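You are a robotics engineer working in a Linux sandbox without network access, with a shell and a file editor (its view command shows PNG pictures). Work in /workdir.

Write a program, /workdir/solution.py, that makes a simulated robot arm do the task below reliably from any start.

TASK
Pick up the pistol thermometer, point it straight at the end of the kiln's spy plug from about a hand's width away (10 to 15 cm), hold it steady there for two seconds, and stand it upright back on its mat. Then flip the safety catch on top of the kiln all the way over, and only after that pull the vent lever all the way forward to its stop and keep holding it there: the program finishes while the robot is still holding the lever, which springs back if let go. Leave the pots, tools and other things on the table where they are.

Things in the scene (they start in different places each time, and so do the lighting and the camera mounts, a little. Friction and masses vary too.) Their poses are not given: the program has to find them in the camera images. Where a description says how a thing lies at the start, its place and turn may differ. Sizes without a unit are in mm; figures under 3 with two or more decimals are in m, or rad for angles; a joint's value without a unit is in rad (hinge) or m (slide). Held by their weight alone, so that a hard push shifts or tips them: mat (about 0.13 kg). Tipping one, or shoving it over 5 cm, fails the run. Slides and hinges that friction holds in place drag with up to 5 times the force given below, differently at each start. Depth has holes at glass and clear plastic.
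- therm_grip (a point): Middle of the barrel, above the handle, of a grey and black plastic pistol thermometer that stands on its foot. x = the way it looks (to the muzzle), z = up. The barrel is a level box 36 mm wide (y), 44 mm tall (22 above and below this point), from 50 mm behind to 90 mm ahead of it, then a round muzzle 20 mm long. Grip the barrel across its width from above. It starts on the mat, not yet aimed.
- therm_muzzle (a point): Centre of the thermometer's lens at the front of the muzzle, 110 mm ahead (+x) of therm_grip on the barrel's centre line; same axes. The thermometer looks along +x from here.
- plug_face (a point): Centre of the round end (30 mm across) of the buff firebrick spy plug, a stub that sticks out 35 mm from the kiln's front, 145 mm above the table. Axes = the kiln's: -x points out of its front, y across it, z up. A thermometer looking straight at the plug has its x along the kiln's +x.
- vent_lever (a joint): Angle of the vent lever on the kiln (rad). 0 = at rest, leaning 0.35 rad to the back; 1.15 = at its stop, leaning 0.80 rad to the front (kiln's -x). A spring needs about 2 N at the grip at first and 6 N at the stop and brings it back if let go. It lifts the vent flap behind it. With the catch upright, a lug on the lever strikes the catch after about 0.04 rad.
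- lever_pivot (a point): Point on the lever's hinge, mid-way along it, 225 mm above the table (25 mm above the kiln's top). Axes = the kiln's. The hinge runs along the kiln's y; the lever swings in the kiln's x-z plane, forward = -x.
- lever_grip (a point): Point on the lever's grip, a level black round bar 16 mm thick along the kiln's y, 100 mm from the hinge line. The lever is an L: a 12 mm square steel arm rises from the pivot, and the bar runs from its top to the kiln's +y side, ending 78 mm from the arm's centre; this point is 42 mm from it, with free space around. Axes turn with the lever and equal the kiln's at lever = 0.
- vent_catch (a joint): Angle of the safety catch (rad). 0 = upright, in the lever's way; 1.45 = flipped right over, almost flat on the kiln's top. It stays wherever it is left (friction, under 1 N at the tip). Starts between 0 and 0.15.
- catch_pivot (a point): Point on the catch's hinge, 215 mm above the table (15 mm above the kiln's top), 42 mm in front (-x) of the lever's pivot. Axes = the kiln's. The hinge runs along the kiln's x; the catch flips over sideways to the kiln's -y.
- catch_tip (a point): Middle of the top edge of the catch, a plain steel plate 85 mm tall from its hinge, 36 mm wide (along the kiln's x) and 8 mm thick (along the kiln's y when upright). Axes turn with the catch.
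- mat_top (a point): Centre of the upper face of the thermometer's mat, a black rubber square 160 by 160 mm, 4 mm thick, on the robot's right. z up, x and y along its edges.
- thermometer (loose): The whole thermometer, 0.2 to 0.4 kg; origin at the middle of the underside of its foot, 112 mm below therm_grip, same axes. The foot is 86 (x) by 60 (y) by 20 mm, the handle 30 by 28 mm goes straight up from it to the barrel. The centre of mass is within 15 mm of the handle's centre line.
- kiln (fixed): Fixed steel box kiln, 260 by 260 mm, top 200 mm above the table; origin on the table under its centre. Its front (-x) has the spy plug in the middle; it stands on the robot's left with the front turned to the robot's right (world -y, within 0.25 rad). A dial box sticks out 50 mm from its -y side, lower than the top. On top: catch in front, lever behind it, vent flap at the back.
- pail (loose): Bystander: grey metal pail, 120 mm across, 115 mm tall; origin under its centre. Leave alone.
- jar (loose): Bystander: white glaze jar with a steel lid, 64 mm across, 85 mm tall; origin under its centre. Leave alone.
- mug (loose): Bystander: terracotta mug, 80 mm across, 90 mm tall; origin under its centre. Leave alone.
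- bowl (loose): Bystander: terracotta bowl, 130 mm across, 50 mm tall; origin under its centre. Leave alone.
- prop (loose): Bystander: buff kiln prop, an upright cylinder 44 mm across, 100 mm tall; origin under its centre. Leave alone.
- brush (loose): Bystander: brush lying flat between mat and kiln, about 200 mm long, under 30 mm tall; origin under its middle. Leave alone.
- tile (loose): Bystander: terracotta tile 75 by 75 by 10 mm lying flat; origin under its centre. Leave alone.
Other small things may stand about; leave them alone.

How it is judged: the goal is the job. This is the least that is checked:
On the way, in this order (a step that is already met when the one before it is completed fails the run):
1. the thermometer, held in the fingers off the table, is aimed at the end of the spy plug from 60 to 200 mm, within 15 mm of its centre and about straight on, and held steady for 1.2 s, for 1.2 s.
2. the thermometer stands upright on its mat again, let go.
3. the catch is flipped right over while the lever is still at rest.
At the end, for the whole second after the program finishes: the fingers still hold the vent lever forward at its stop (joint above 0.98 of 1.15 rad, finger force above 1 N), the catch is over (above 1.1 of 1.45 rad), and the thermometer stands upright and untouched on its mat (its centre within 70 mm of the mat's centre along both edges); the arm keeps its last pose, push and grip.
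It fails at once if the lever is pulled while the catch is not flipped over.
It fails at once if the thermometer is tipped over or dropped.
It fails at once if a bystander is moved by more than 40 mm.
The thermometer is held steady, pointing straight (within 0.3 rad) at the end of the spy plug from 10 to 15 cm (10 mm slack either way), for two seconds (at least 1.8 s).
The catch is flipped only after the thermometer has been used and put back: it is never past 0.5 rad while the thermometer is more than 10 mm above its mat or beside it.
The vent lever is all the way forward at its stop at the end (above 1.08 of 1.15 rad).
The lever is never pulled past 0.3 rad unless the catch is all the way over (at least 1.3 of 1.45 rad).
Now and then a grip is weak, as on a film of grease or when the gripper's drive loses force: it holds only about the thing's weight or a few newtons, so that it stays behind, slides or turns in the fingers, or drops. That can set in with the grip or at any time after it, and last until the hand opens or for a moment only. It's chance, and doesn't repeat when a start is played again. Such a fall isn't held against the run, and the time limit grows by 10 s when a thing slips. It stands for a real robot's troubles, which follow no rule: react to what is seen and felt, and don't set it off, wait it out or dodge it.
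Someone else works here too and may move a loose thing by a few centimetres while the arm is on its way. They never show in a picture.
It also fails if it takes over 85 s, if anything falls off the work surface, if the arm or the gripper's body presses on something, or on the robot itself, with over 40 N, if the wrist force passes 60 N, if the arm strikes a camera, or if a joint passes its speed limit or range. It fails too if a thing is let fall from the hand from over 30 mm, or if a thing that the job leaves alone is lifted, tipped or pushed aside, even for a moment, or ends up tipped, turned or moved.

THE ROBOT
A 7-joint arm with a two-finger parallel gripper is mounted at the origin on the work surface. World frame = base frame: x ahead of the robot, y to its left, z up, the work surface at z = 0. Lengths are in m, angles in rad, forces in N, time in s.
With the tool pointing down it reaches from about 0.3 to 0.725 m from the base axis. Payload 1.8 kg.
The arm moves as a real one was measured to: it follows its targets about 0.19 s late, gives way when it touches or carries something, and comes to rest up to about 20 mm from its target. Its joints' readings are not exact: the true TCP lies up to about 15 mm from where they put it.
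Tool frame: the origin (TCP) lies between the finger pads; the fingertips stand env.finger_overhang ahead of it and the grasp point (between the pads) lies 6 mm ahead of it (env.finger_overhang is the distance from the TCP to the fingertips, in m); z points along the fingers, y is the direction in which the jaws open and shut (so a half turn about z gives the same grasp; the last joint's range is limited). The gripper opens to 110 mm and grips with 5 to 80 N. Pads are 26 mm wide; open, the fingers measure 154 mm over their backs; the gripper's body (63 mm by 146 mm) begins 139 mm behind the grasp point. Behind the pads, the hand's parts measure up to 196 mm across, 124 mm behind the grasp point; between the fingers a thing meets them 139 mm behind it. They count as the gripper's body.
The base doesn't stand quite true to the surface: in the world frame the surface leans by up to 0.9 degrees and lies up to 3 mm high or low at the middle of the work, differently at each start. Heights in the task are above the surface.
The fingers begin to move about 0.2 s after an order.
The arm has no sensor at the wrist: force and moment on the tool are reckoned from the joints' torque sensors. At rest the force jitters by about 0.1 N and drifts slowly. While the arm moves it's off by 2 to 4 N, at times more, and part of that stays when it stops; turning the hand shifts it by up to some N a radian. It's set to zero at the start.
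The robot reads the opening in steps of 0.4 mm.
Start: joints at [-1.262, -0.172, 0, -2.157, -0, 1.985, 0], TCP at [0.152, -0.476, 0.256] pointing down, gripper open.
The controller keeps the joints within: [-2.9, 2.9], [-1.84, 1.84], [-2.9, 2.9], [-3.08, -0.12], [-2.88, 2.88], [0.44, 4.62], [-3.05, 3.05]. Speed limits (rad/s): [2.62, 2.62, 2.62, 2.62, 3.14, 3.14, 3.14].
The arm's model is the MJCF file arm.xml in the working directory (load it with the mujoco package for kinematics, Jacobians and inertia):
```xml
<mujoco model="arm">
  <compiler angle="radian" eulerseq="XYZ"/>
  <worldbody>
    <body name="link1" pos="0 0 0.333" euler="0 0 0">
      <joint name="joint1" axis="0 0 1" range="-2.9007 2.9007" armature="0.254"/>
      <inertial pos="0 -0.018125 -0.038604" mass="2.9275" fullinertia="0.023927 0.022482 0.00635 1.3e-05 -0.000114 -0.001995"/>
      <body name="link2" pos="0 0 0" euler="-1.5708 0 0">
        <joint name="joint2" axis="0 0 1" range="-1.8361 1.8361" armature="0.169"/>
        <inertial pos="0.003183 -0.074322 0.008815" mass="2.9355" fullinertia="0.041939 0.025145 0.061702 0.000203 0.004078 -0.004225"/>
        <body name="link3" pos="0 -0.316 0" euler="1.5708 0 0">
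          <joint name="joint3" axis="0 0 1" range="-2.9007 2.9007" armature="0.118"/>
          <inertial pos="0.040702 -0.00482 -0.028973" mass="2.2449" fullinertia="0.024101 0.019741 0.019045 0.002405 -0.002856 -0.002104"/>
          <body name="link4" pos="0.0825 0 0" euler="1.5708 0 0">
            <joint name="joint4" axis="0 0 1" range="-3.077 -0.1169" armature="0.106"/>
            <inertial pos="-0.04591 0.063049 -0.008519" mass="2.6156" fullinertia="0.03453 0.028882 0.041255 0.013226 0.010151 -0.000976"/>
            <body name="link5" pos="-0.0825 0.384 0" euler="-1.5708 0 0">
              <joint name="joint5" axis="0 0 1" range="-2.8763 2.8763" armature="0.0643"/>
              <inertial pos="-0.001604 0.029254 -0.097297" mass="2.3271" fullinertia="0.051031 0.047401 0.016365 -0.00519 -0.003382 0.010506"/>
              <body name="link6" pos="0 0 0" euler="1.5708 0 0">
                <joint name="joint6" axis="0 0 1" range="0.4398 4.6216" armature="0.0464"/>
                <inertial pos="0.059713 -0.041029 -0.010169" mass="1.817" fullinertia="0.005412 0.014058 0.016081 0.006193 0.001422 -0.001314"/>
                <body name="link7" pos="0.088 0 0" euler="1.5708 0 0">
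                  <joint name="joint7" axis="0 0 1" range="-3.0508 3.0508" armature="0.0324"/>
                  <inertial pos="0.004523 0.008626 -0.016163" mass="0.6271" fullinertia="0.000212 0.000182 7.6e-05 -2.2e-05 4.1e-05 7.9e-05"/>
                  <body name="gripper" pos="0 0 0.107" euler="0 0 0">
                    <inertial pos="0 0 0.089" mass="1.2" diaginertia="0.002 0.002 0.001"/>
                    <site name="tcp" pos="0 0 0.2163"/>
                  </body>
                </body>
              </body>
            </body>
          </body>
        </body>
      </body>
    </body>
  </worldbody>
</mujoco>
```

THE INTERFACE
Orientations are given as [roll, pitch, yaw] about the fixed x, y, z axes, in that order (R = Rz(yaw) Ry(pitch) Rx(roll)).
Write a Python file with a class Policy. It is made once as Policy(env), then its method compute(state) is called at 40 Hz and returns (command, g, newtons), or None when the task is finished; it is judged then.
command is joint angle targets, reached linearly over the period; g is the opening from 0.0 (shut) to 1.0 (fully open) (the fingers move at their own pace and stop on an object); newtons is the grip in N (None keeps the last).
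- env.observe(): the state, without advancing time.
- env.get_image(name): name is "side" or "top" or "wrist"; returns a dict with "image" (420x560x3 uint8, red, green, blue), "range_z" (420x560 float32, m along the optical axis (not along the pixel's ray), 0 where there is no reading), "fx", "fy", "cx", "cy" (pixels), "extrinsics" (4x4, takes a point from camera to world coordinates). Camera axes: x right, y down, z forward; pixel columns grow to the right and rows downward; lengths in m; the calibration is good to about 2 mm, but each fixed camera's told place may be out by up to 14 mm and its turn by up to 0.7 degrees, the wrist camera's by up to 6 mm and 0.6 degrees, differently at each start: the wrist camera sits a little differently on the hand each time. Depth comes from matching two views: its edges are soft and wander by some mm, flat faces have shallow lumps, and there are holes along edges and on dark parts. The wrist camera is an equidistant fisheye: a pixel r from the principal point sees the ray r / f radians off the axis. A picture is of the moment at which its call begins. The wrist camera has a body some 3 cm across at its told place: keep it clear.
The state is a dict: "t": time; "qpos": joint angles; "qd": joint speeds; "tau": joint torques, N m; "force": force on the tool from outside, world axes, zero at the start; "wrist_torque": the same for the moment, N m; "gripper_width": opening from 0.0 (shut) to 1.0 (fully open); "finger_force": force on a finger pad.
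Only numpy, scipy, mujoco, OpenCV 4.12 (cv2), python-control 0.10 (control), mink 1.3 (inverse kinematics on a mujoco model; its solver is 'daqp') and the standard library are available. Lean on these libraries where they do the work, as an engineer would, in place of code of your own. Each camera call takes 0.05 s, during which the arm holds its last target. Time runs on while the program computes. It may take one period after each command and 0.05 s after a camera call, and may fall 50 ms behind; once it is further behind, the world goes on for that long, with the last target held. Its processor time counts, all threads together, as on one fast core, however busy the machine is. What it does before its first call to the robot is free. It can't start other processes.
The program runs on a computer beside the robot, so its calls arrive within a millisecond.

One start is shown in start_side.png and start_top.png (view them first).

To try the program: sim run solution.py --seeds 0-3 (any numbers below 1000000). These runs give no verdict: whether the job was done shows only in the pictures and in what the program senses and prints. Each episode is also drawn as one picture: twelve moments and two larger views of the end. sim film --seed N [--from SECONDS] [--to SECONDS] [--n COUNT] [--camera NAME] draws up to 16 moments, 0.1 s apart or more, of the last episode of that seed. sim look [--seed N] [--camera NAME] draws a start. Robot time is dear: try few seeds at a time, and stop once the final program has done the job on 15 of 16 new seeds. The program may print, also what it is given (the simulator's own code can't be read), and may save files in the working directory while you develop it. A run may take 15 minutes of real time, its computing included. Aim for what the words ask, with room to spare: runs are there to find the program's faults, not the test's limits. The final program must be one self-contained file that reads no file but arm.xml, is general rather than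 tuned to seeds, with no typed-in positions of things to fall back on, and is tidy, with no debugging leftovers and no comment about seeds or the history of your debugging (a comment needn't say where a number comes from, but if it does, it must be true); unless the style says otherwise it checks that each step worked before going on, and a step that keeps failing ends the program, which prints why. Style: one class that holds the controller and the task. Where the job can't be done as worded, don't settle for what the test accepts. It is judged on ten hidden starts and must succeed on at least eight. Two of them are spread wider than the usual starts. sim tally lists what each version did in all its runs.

View /workdir/start_side.png

View /workdir/start_top.png

```bash
cd /workdir; ls -la; sim --help; sim run --help; sim look --help; sim film --help; nproc; python -V; python -c "import matplotlib; print('mpl')"
```

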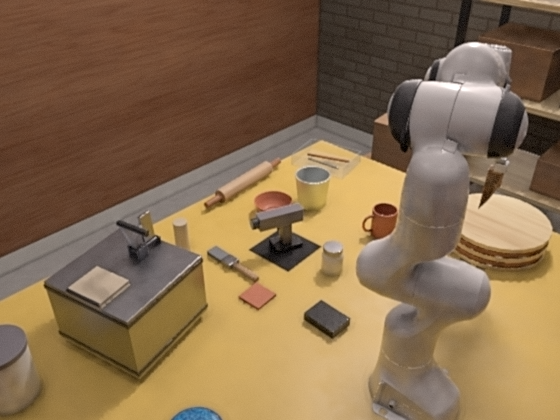

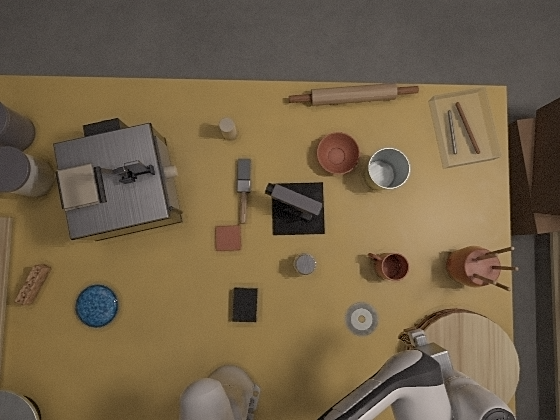

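```text
total 676
drwxr-xr-x  3 agent agent   4096 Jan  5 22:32 .
drwxr-xr-x 23 root  root    4096 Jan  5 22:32 ..
-rw-r--r--  1 agent agent   2519 Jan  1  1970 arm.xml
drwxr-xr-x  2 agent agent   4096 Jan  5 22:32 pics
-rw-r--r--  1 agent agent 329904 Jan  1  1970 start_side.png
-rw-r--r--  1 agent agent 343185 Jan  1  1970 start_top.png
usage: sim [-h] {run,look,film,tally} ...

positional arguments:
  {run,look,film,tally}

options:
  -h, --help            show this help message and exit
usage: sim run [-h] [--seeds SEEDS] [--film] program

positional arguments:
  program

options:
  -h, --help     show this help message and exit
  --seeds SEEDS
  --film
usage: sim look [-h] [--seed SEED] [--camera CAMERA]

options:
  -h, --help       show this help message and exit
  --seed SEED
  --camera CAMERA
usage: sim film [-h] [--seed SEED] [--from START] [--to STOP] [--n N]
                [--camera CAMERA]

options:
  -h, --help       show this help message and exit
  --seed SEED
  --from START
  --to STOP
  --n N
  --camera CAMERA
4
Python 3.13.15
mpl
```

```bash
cd /workdir; mkdir -p dev data; cat > dev/grab.py <<'E'
import numpy as np, pickle, os, time
class Policy:
    def __init__(s, env):
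        s.env=env
    def compute(s, st):
        d={n:s.env.get_image(n) for n in ("side","top","wrist")}
        d['st']=st
        print(st, s.env.finger_overhang, [a for a in dir(s.env) if a[0]!='_'])
        for n in ("side","top","wrist"):
            print(n,{k:v for k,v in d[n].items() if k not in('image','range_z')})
        f='data/start_%d.pkl'%time.time_ns()
        print(f)
        pickle.dump(d,open(f,'wb'))
        return None
E
sim run dev/grab.py --seeds 0-1; ls data pics; sim tally; sim look --seed 2 --camera wrist
```

```text
seed 0: ran (1.45 s)
  peaks (forces smoothed over 0.04 s; joint_speed as a share of its limit): {'wrist_N': 0.06, 'joint_speed': 0.0}
  printed:
    {'t': 0.0, 'qpos': array([-1.26202683e+00, -1.69467717e-01,  5.35029250e-05, -2.15657676e+00,
           -2.44174332e-07,  1.98526968e+00,  5.08802479e-05]), 'qd': array([-0.00084588, -0.0004878 , -0.00063286, -0.00044605,  0.00044443,
            0.00129896,  0.00040331]), 'tau': array([ -0.06325205, -27.19083583,  -0.22753568,  25.29596685,
             0.74352012,   2.67913819,   0.05056593]), 'force': array([0., 0., 0.]), 'wrist_torque': array([-0.00279056, -0.00180504, -0.00419744]), 'finger_force': 0.0, 'gripper_width': 0.9999004524886879} 0.025 ['Unreachable', 'finger_overhang', 'get_image', 'observe']
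    side {'fx': 540.6427980037232, 'fy': 540.6427980037232, 'cx': 272.5647464181369, 'cy': 205.32330717035296, 'extrinsics': array([[-0.70838411, -0.38902608,  0.58894028, -0.36633747],
           [-0.70576164,  0.40176625, -0.5835104 ,  0.75587777],
           [-0.00961557, -0.82900096, -0.55916452,  1.02592403],
           [ 0.        ,  0.        ,  0.        ,  1.        ]])}
    top {'fx': 436.50952835411715, 'fy': 436.50952835411715, 'cx': 275.6591368073669, 'cy': 209.4671480217337, 'extrinsics': array([[ 0.00538899, -0.99606495,  0.08846228,  0.42673054],
           [-0.99993949, -0.0045192 ,  0.01002972, -0.1400809 ],
           [-0.00959047, -0.08851097, -0.99602903,  1.35502303],
           [ 0.        ,  0.        ,  0.        ,  1.        ]])}
    wrist {'fx': 373.9614866253355, 'fy': 373.9614866253355, 'cx': 283.72974933230387, 'cy': 211.8308035119101, 'extrinsics': array([[-9.52365896e-01, -2.96247549e-01, -7.23642892e-02,
             1.75485251e-01],
           [-3.04957098e-01,  9.24689935e-01,  2.27924753e-01,
            -5.52912426e-01],
           [-6.07619807e-04,  2.39135766e-01, -9.70985951e-01,
             4.50876159e-01],
           [ 0.00000000e+00,  0.00000000e+00,  0.00000000e+00,
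             1.00000000e+00]])}
    data/start_1799188398137061769.pkl
seed 1: ran (1.45 s)
  peaks (forces smoothed over 0.04 s; joint_speed as a share of its limit): {'wrist_N': 0.04, 'joint_speed': 0.0}
  printed:
    {'t': 0.0, 'qpos': array([-1.26199421e+00, -1.69453758e-01,  5.96154516e-06, -2.15661268e+00,
            8.94138233e-06,  1.98535608e+00, -1.36735629e-05]), 'qd': array([-8.12732896e-04,  6.16414765e-07,  1.00604287e-03,  8.12471336e-04,
            7.15918700e-04,  6.66285588e-04,  4.92438729e-04]), 'tau': array([  0.33138546, -27.32659697,   0.2337949 ,  25.2695629 ,
             0.77321593,   2.66545708,   0.05029708]), 'force': array([0., 0., 0.]), 'wrist_torque': array([ 0.00414208, -0.00947688,  0.00280383]), 'finger_force': 0.0, 'gripper_width': 0.9999004524886879} 0.025 ['Unreachable', 'finger_overhang', 'get_image', 'observe']
    side {'fx': 540.6427980037232, 'fy': 540.6427980037232, 'cx': 272.5647464181369, 'cy': 205.32330717035296, 'extrinsics': array([[-0.71965405, -0.39190003,  0.57316002, -0.33726668],
           [-0.69425937,  0.39414344, -0.60220834,  0.76184951],
           [ 0.0100982 , -0.83130339, -0.55572719,  1.02236811],
           [ 0.        ,  0.        ,  0.        ,  1.        ]])}
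    top {'fx': 436.50952835411715, 'fy': 436.50952835411715, 'cx': 275.6591368073669, 'cy': 209.4671480217337, 'extrinsics': array([[ 0.01487211, -0.99665728,  0.08033113,  0.43233815],
           [-0.99967595, -0.01648084, -0.0194005 , -0.10398123],
           [ 0.02065958, -0.08001657, -0.99657942,  1.3290762 ],
           [ 0.        ,  0.        ,  0.        ,  1.        ]])}
    wrist {'fx': 373.9614866253355, 'fy': 373.9614866253355, 'cx': 283.72974933230387, 'cy': 211.8308035119101, 'extrinsics': array([[-9.52366356e-01, -2.96247135e-01, -7.23599284e-02,
             1.75485803e-01],
           [-3.04955660e-01,  9.24693242e-01,  2.27913258e-01,
            -5.52909812e-01],
           [-6.07912884e-04,  2.39123489e-01, -9.70988974e-01,
             4.50881064e-01],
           [ 0.00000000e+00,  0.00000000e+00,  0.00000000e+00,
             1.00000000e+00]])}
    data/start_1799188398187228285.pkl
2 run
data:
start_1799188398137061769.pkl
start_1799188398187228285.pkl

pics:
version 1, dev/grab.py: 2 runs, on seeds 0-1; peak wrist force 0 N, highest fall 0 mm, largest shift of a thing to be left alone 0 mm
The program as it stands hasn't run.
picture: /workdir/pics/look_1.png
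```

```bash
cd /workdir; sed -i '/print(st, /d;/for n in ("side","top","wrist"):$/d;/print(n,/d' dev/grab.py; sim run dev/grab.py --seeds 2-11 | grep -v peaks; i=0; for f in $(ls data/start_1*.pkl); do mv $f data/s$i.pkl; i=$((i+1)); done
cat > dev/m.py <<'E'
import pickle,cv2,numpy as np
D=[pickle.load(open(f'data/s{i}.pkl','rb')) for i in range(12)]
for c in('top','side'):
    im=np.vstack([np.hstack([D[r*3+k][c]['image'] for k in range(3)]) for r in range(4)])
    cv2.imwrite(f'pics/m_{c}.png',im[...,::-1])
E
python dev/m.py
```

View /workdir/pics/m_top.png

View /workdir/pics/m_side.png

View /workdir/pics/look_1.png

```text
seed 2: ran (1.45 s)
  printed:
    data/start_1799188410153153524.pkl
seed 3: ran (1.45 s)
  printed:
    data/start_1799188410896304985.pkl
seed 4: ran (1.45 s)
  printed:
    data/start_1799188410986873280.pkl
seed 5: ran (1.45 s)
  printed:
    data/start_1799188410933910412.pkl
seed 6: ran (1.45 s)
  printed:
    data/start_1799188414051557752.pkl
seed 7: ran (1.45 s)
  printed:
    data/start_1799188414996386038.pkl
seed 8: ran (1.45 s)
  printed:
    data/start_1799188414902328031.pkl
seed 9: ran (1.45 s)
  printed:
    data/start_1799188415544530630.pkl
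seed 10: ran (1.45 s)
  printed:
    data/start_1799188417581838507.pkl
seed 11: ran (1.45 s)
  printed:
    data/start_1799188418215306890.pkl
10 run
```

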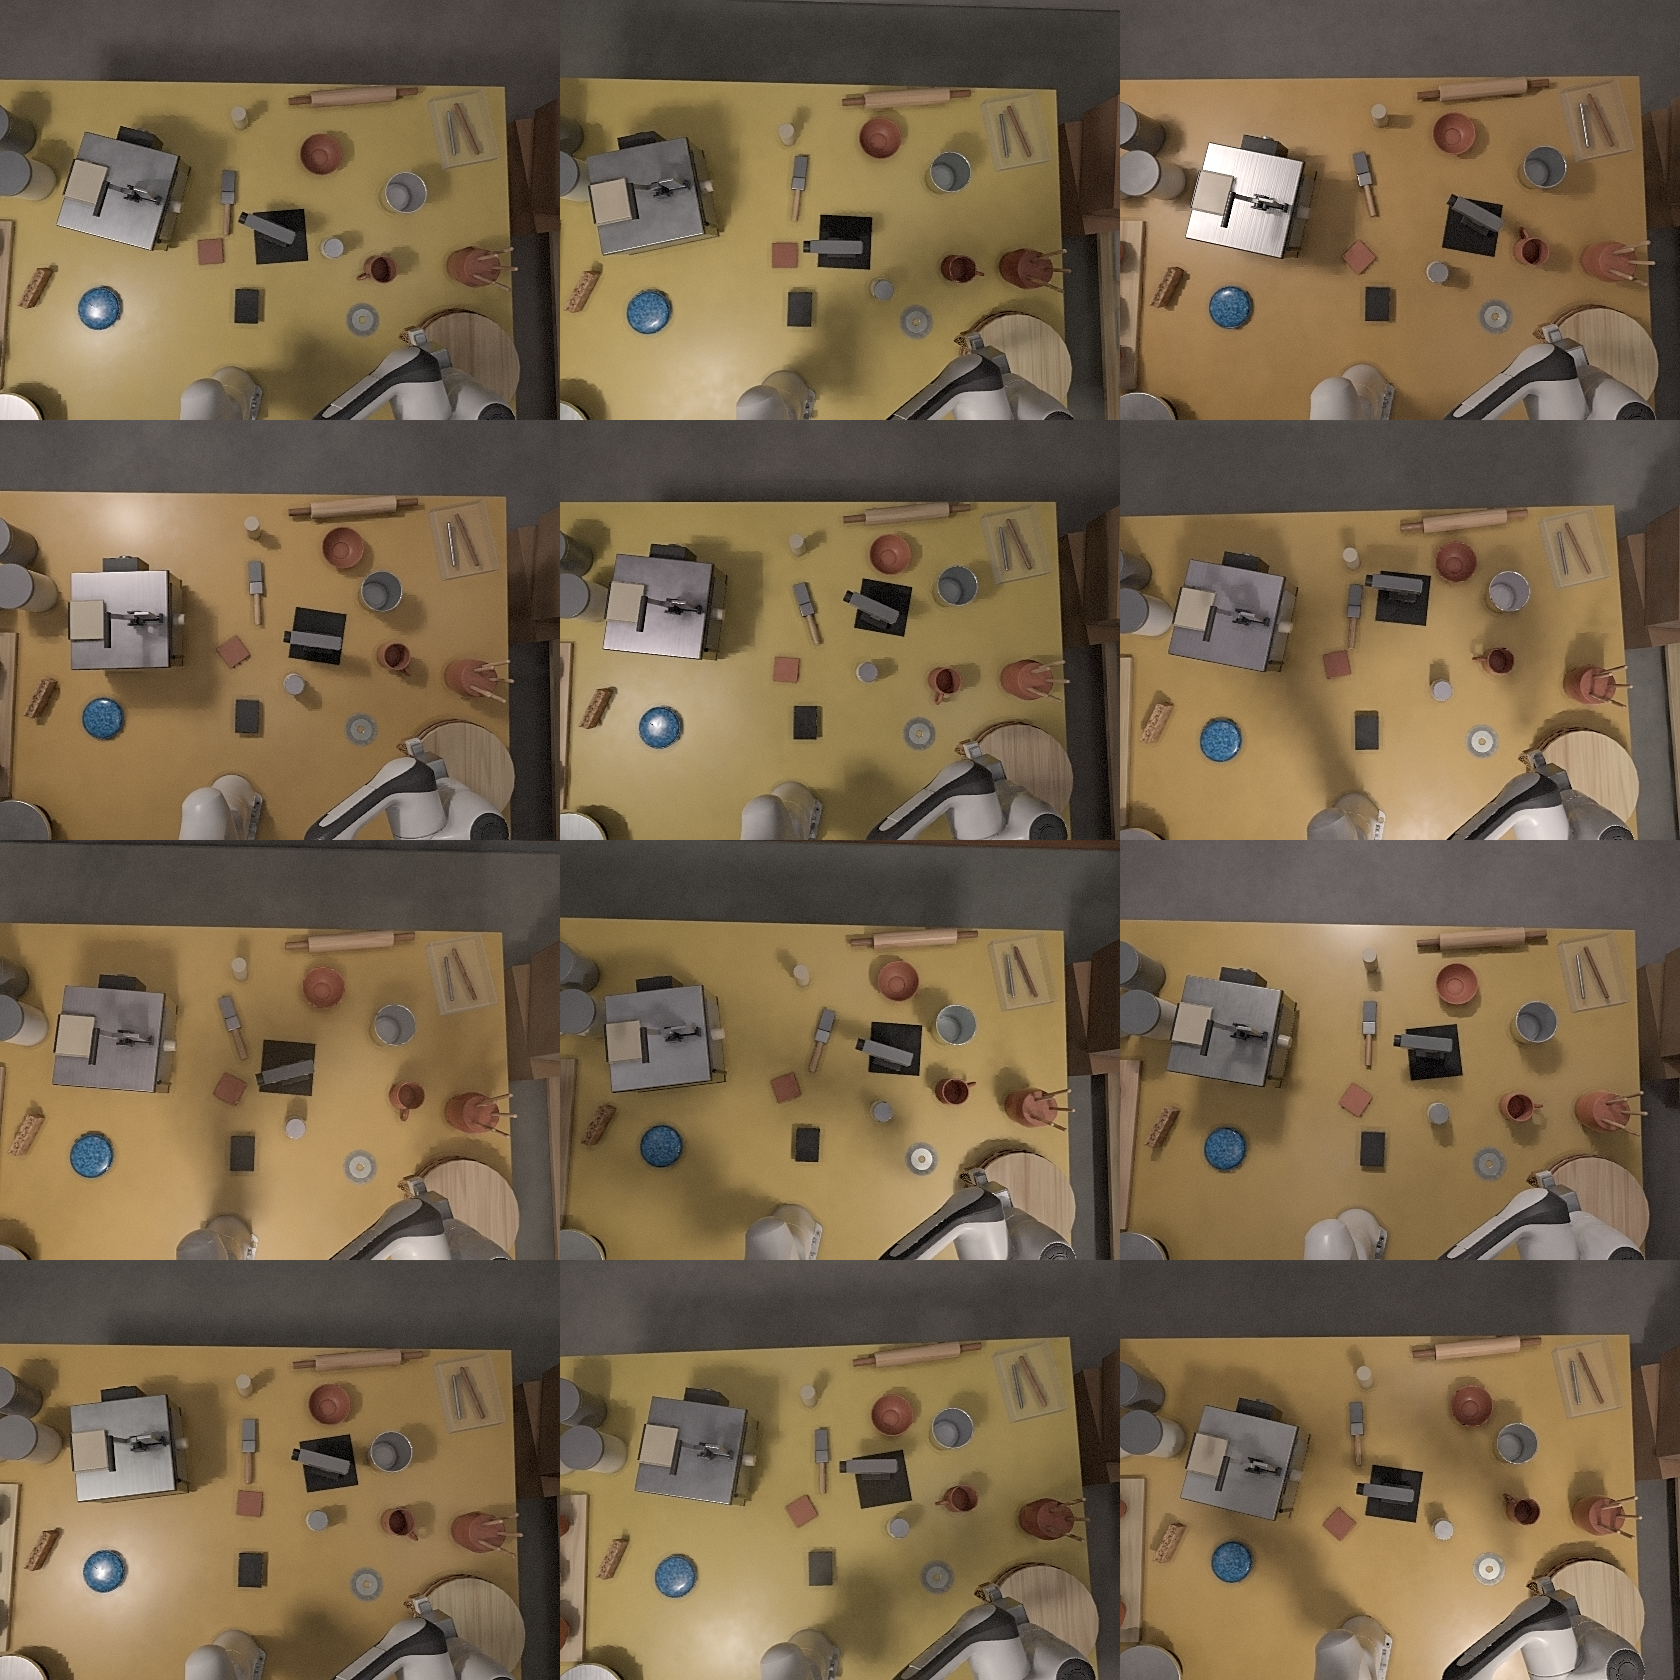

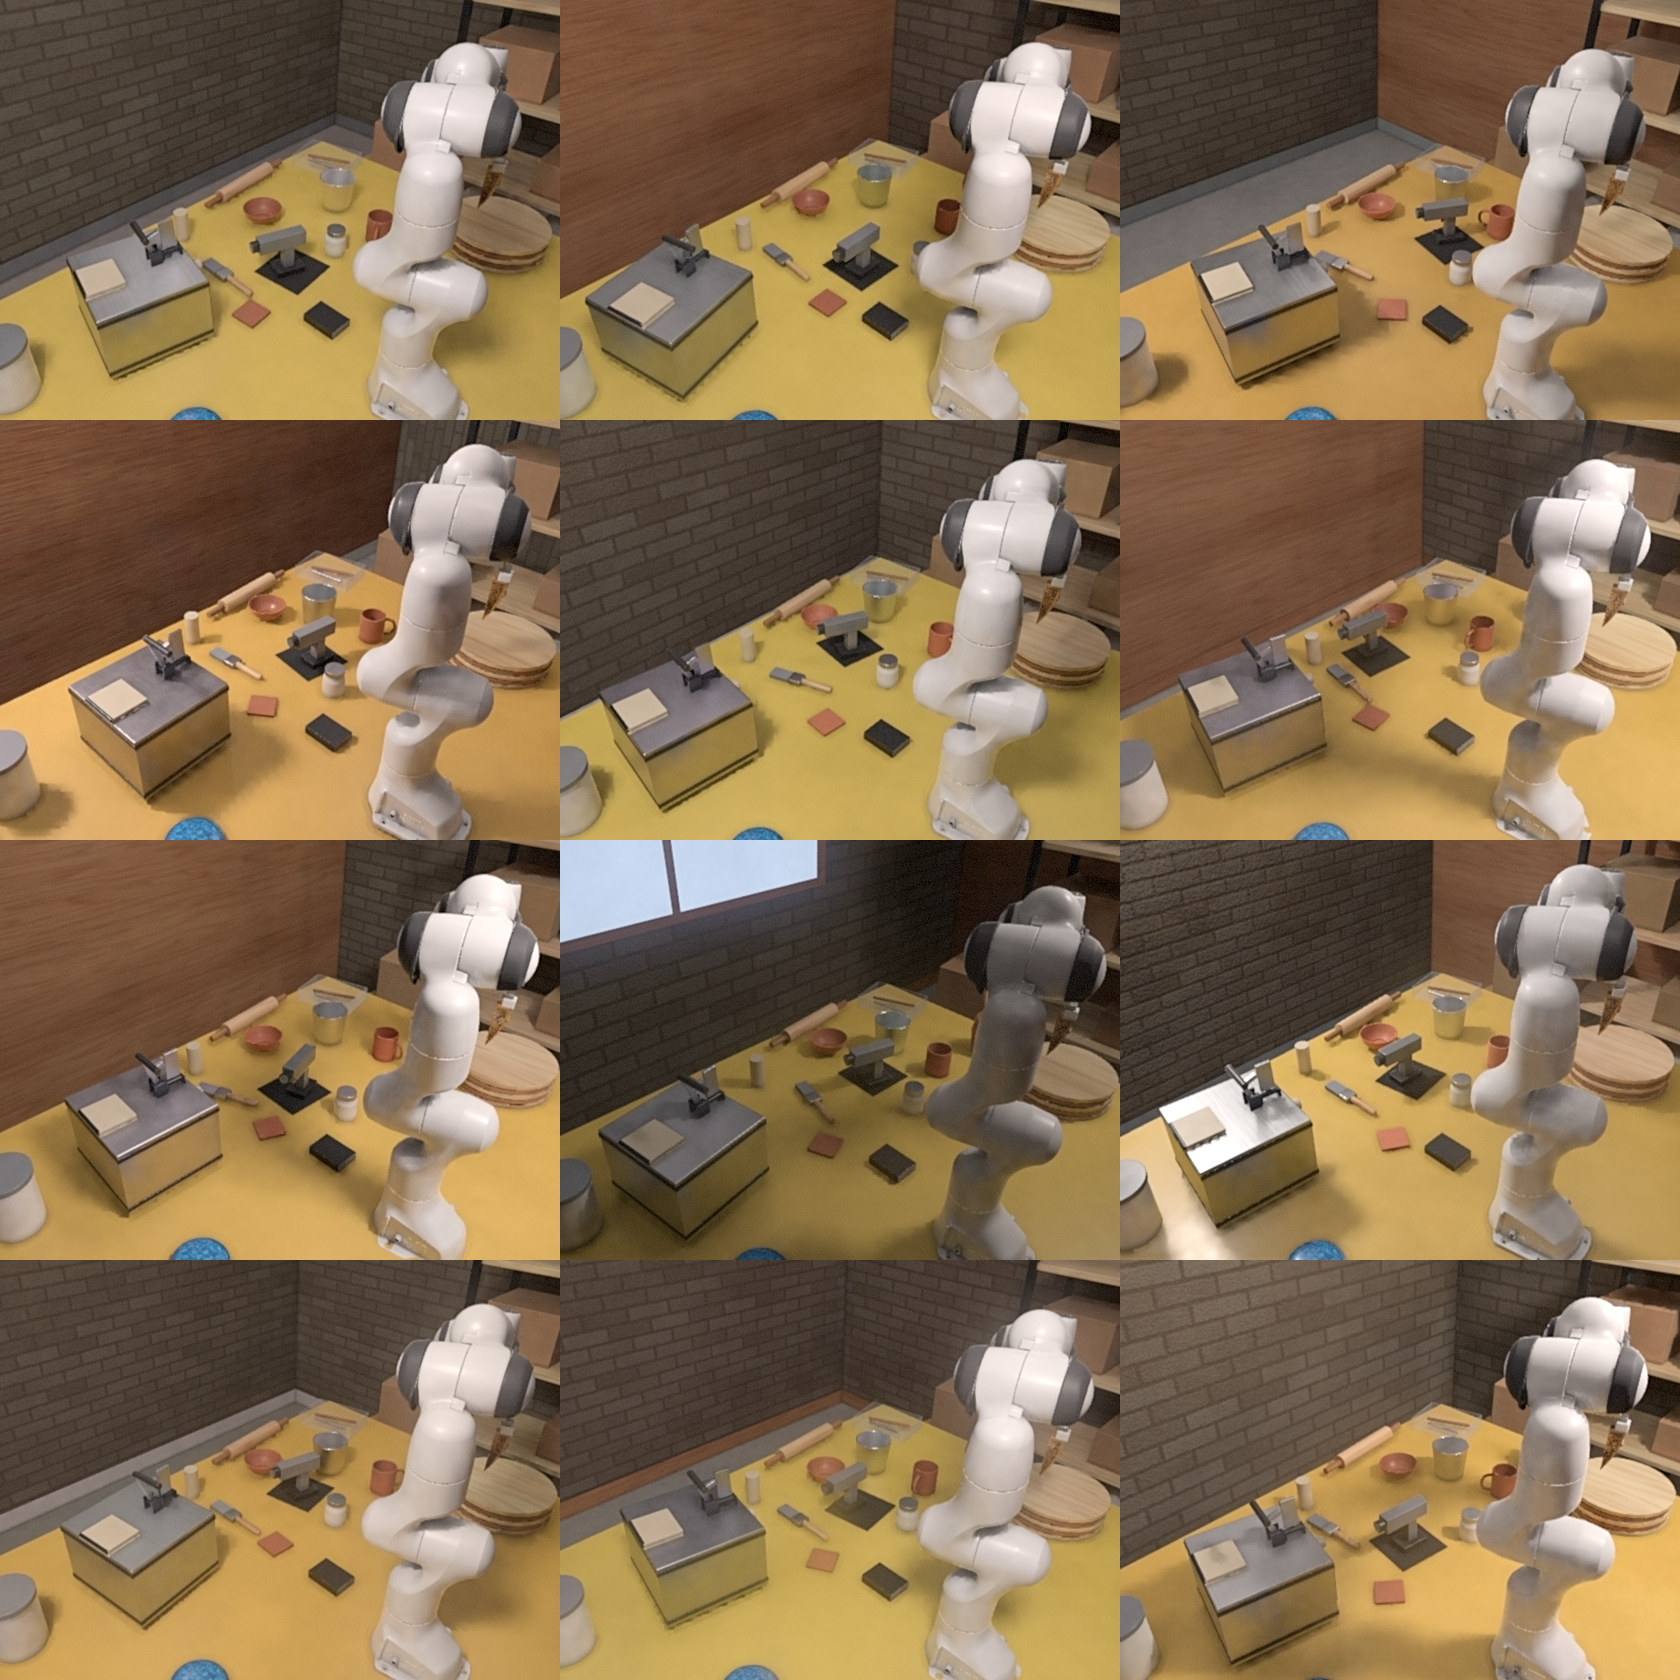

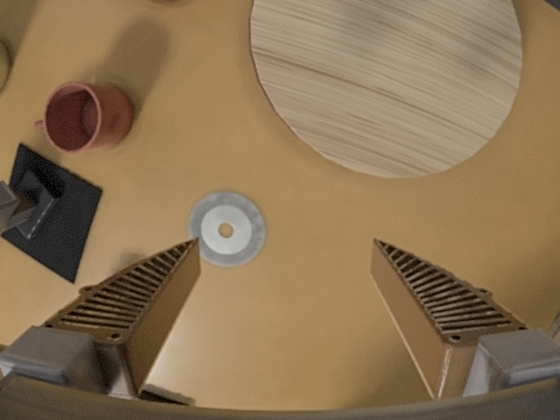

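```bash
cd /workdir; cat > dev/u.py <<'E'
import pickle,cv2,numpy as np,mujoco
import matplotlib; matplotlib.use('Agg')
import matplotlib.pyplot as plt
np.set_printoptions(precision=4,suppress=True,linewidth=150)
def cloud(d,fish=False,E=None):
    v,u=np.mgrid[:420,:560]
    x=(u-d['cx'])/d['fx'];y=(v-d['cy'])/d['fy']
    if fish:
        r=np.hypot(x,y);k=np.tan(r)/r;x=x*k;y=y*k
    z=d['range_z'].astype(float).copy();z[z==0]=np.nan
    P=np.stack([x*z,y*z,z],-1)
    E=d['extrinsics'] if E is None else E
    return P@E[:3,:3].T+E[:3,3]
m=mujoco.MjModel.from_xml_path('arm.xml');dd=mujoco.MjData(m)
def fk(q):
    dd.qpos[:]=q;mujoco.mj_kinematics(m,dd);T=np.eye(4);T[:3,:3]=dd.site_xmat[0].reshape(3,3);T[:3,3]=dd.site_xpos[0];return T
E
cat > dev/a.py <<'E'
from u import *
D=[pickle.load(open(f'data/s{i}.pkl','rb')) for i in range(12)]
f,a=plt.subplots(3,3,figsize=(20,16))
for r,i in enumerate((0,2,8)):
    d=D[i]
    a[r,0].imshow(cloud(d['top'])[80:320,30:430,2],vmin=-.02,vmax=.33,cmap='turbo')
    a[r,1].imshow(cloud(d['side'])[150:400,30:400,2],vmin=-.02,vmax=.33,cmap='turbo')
    T=fk(d['st']['qpos']);X=np.linalg.inv(T)@d['wrist']['extrinsics'];print(T,X)
    a[r,2].imshow(cloud(d['wrist'],1,X)[...,2],vmin=-.15,vmax=.28,cmap='turbo')
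plt.tight_layout();plt.savefig('pics/a.png',dpi=80)
f,a=plt.subplots(3,1,figsize=(14,18))
for i in range(4):
    d=D[i];T=fk(d['st']['qpos']);X=np.linalg.inv(T)@d['wrist']['extrinsics']
    P=cloud(d['wrist'],1,X).reshape(-1,3);P=P[P[:,2]<.06]
    a[0].plot(P[:,1],P[:,2],'.',ms=1);a[1].plot(P[:,2],P[:,0],'.',ms=1);a[2].plot(P[:,1],P[:,0],'.',ms=1)
for x in a:x.axis('equal');x.grid()
plt.tight_layout();plt.savefig('pics/b.png',dpi=80)
cv2.imwrite('pics/c.png',np.vstack([np.hstack([D[r*3+k]['wrist']['image'][200:] for k in range(3)]) for r in range(4)])[...,::-1])
E
python dev/a.py
```

View /workdir/pics/a.png

View /workdir/pics/b.png

View /workdir/pics/c.png

```text
[[ 0.3039 -0.9527 -0.0006  0.152 ]
 [-0.9527 -0.3039  0.0018 -0.4763]
 [-0.0018  0.     -1.      0.2551]
 [ 0.      0.      0.      1.    ]] [[ 0.0011 -0.9714 -0.2373  0.0797]
 [ 1.      0.0012 -0.0003  0.0009]
 [ 0.0006 -0.2373  0.9714 -0.1959]
 [ 0.      0.      0.      1.    ]]
[[ 0.304  -0.9527 -0.0006  0.152 ]
 [-0.9527 -0.304   0.0017 -0.4764]
 [-0.0018  0.     -1.      0.2551]
 [ 0.      0.      0.      1.    ]] [[ 0.001  -0.9714 -0.2374  0.0797]
 [ 1.      0.0011 -0.0004  0.0009]
 [ 0.0006 -0.2374  0.9714 -0.1959]
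 [ 0.      0.      0.      1.    ]]
[[ 0.3039 -0.9527 -0.0006  0.152 ]
 [-0.9527 -0.3039  0.0018 -0.4763]
 [-0.0019 -0.     -1.      0.255 ]
 [ 0.      0.      0.      1.    ]] [[ 0.0011 -0.9714 -0.2373  0.0797]
 [ 1.      0.0012 -0.0003  0.0008]
 [ 0.0006 -0.2373  0.9714 -0.196 ]
 [ 0.      0.      0.      1.    ]]
```

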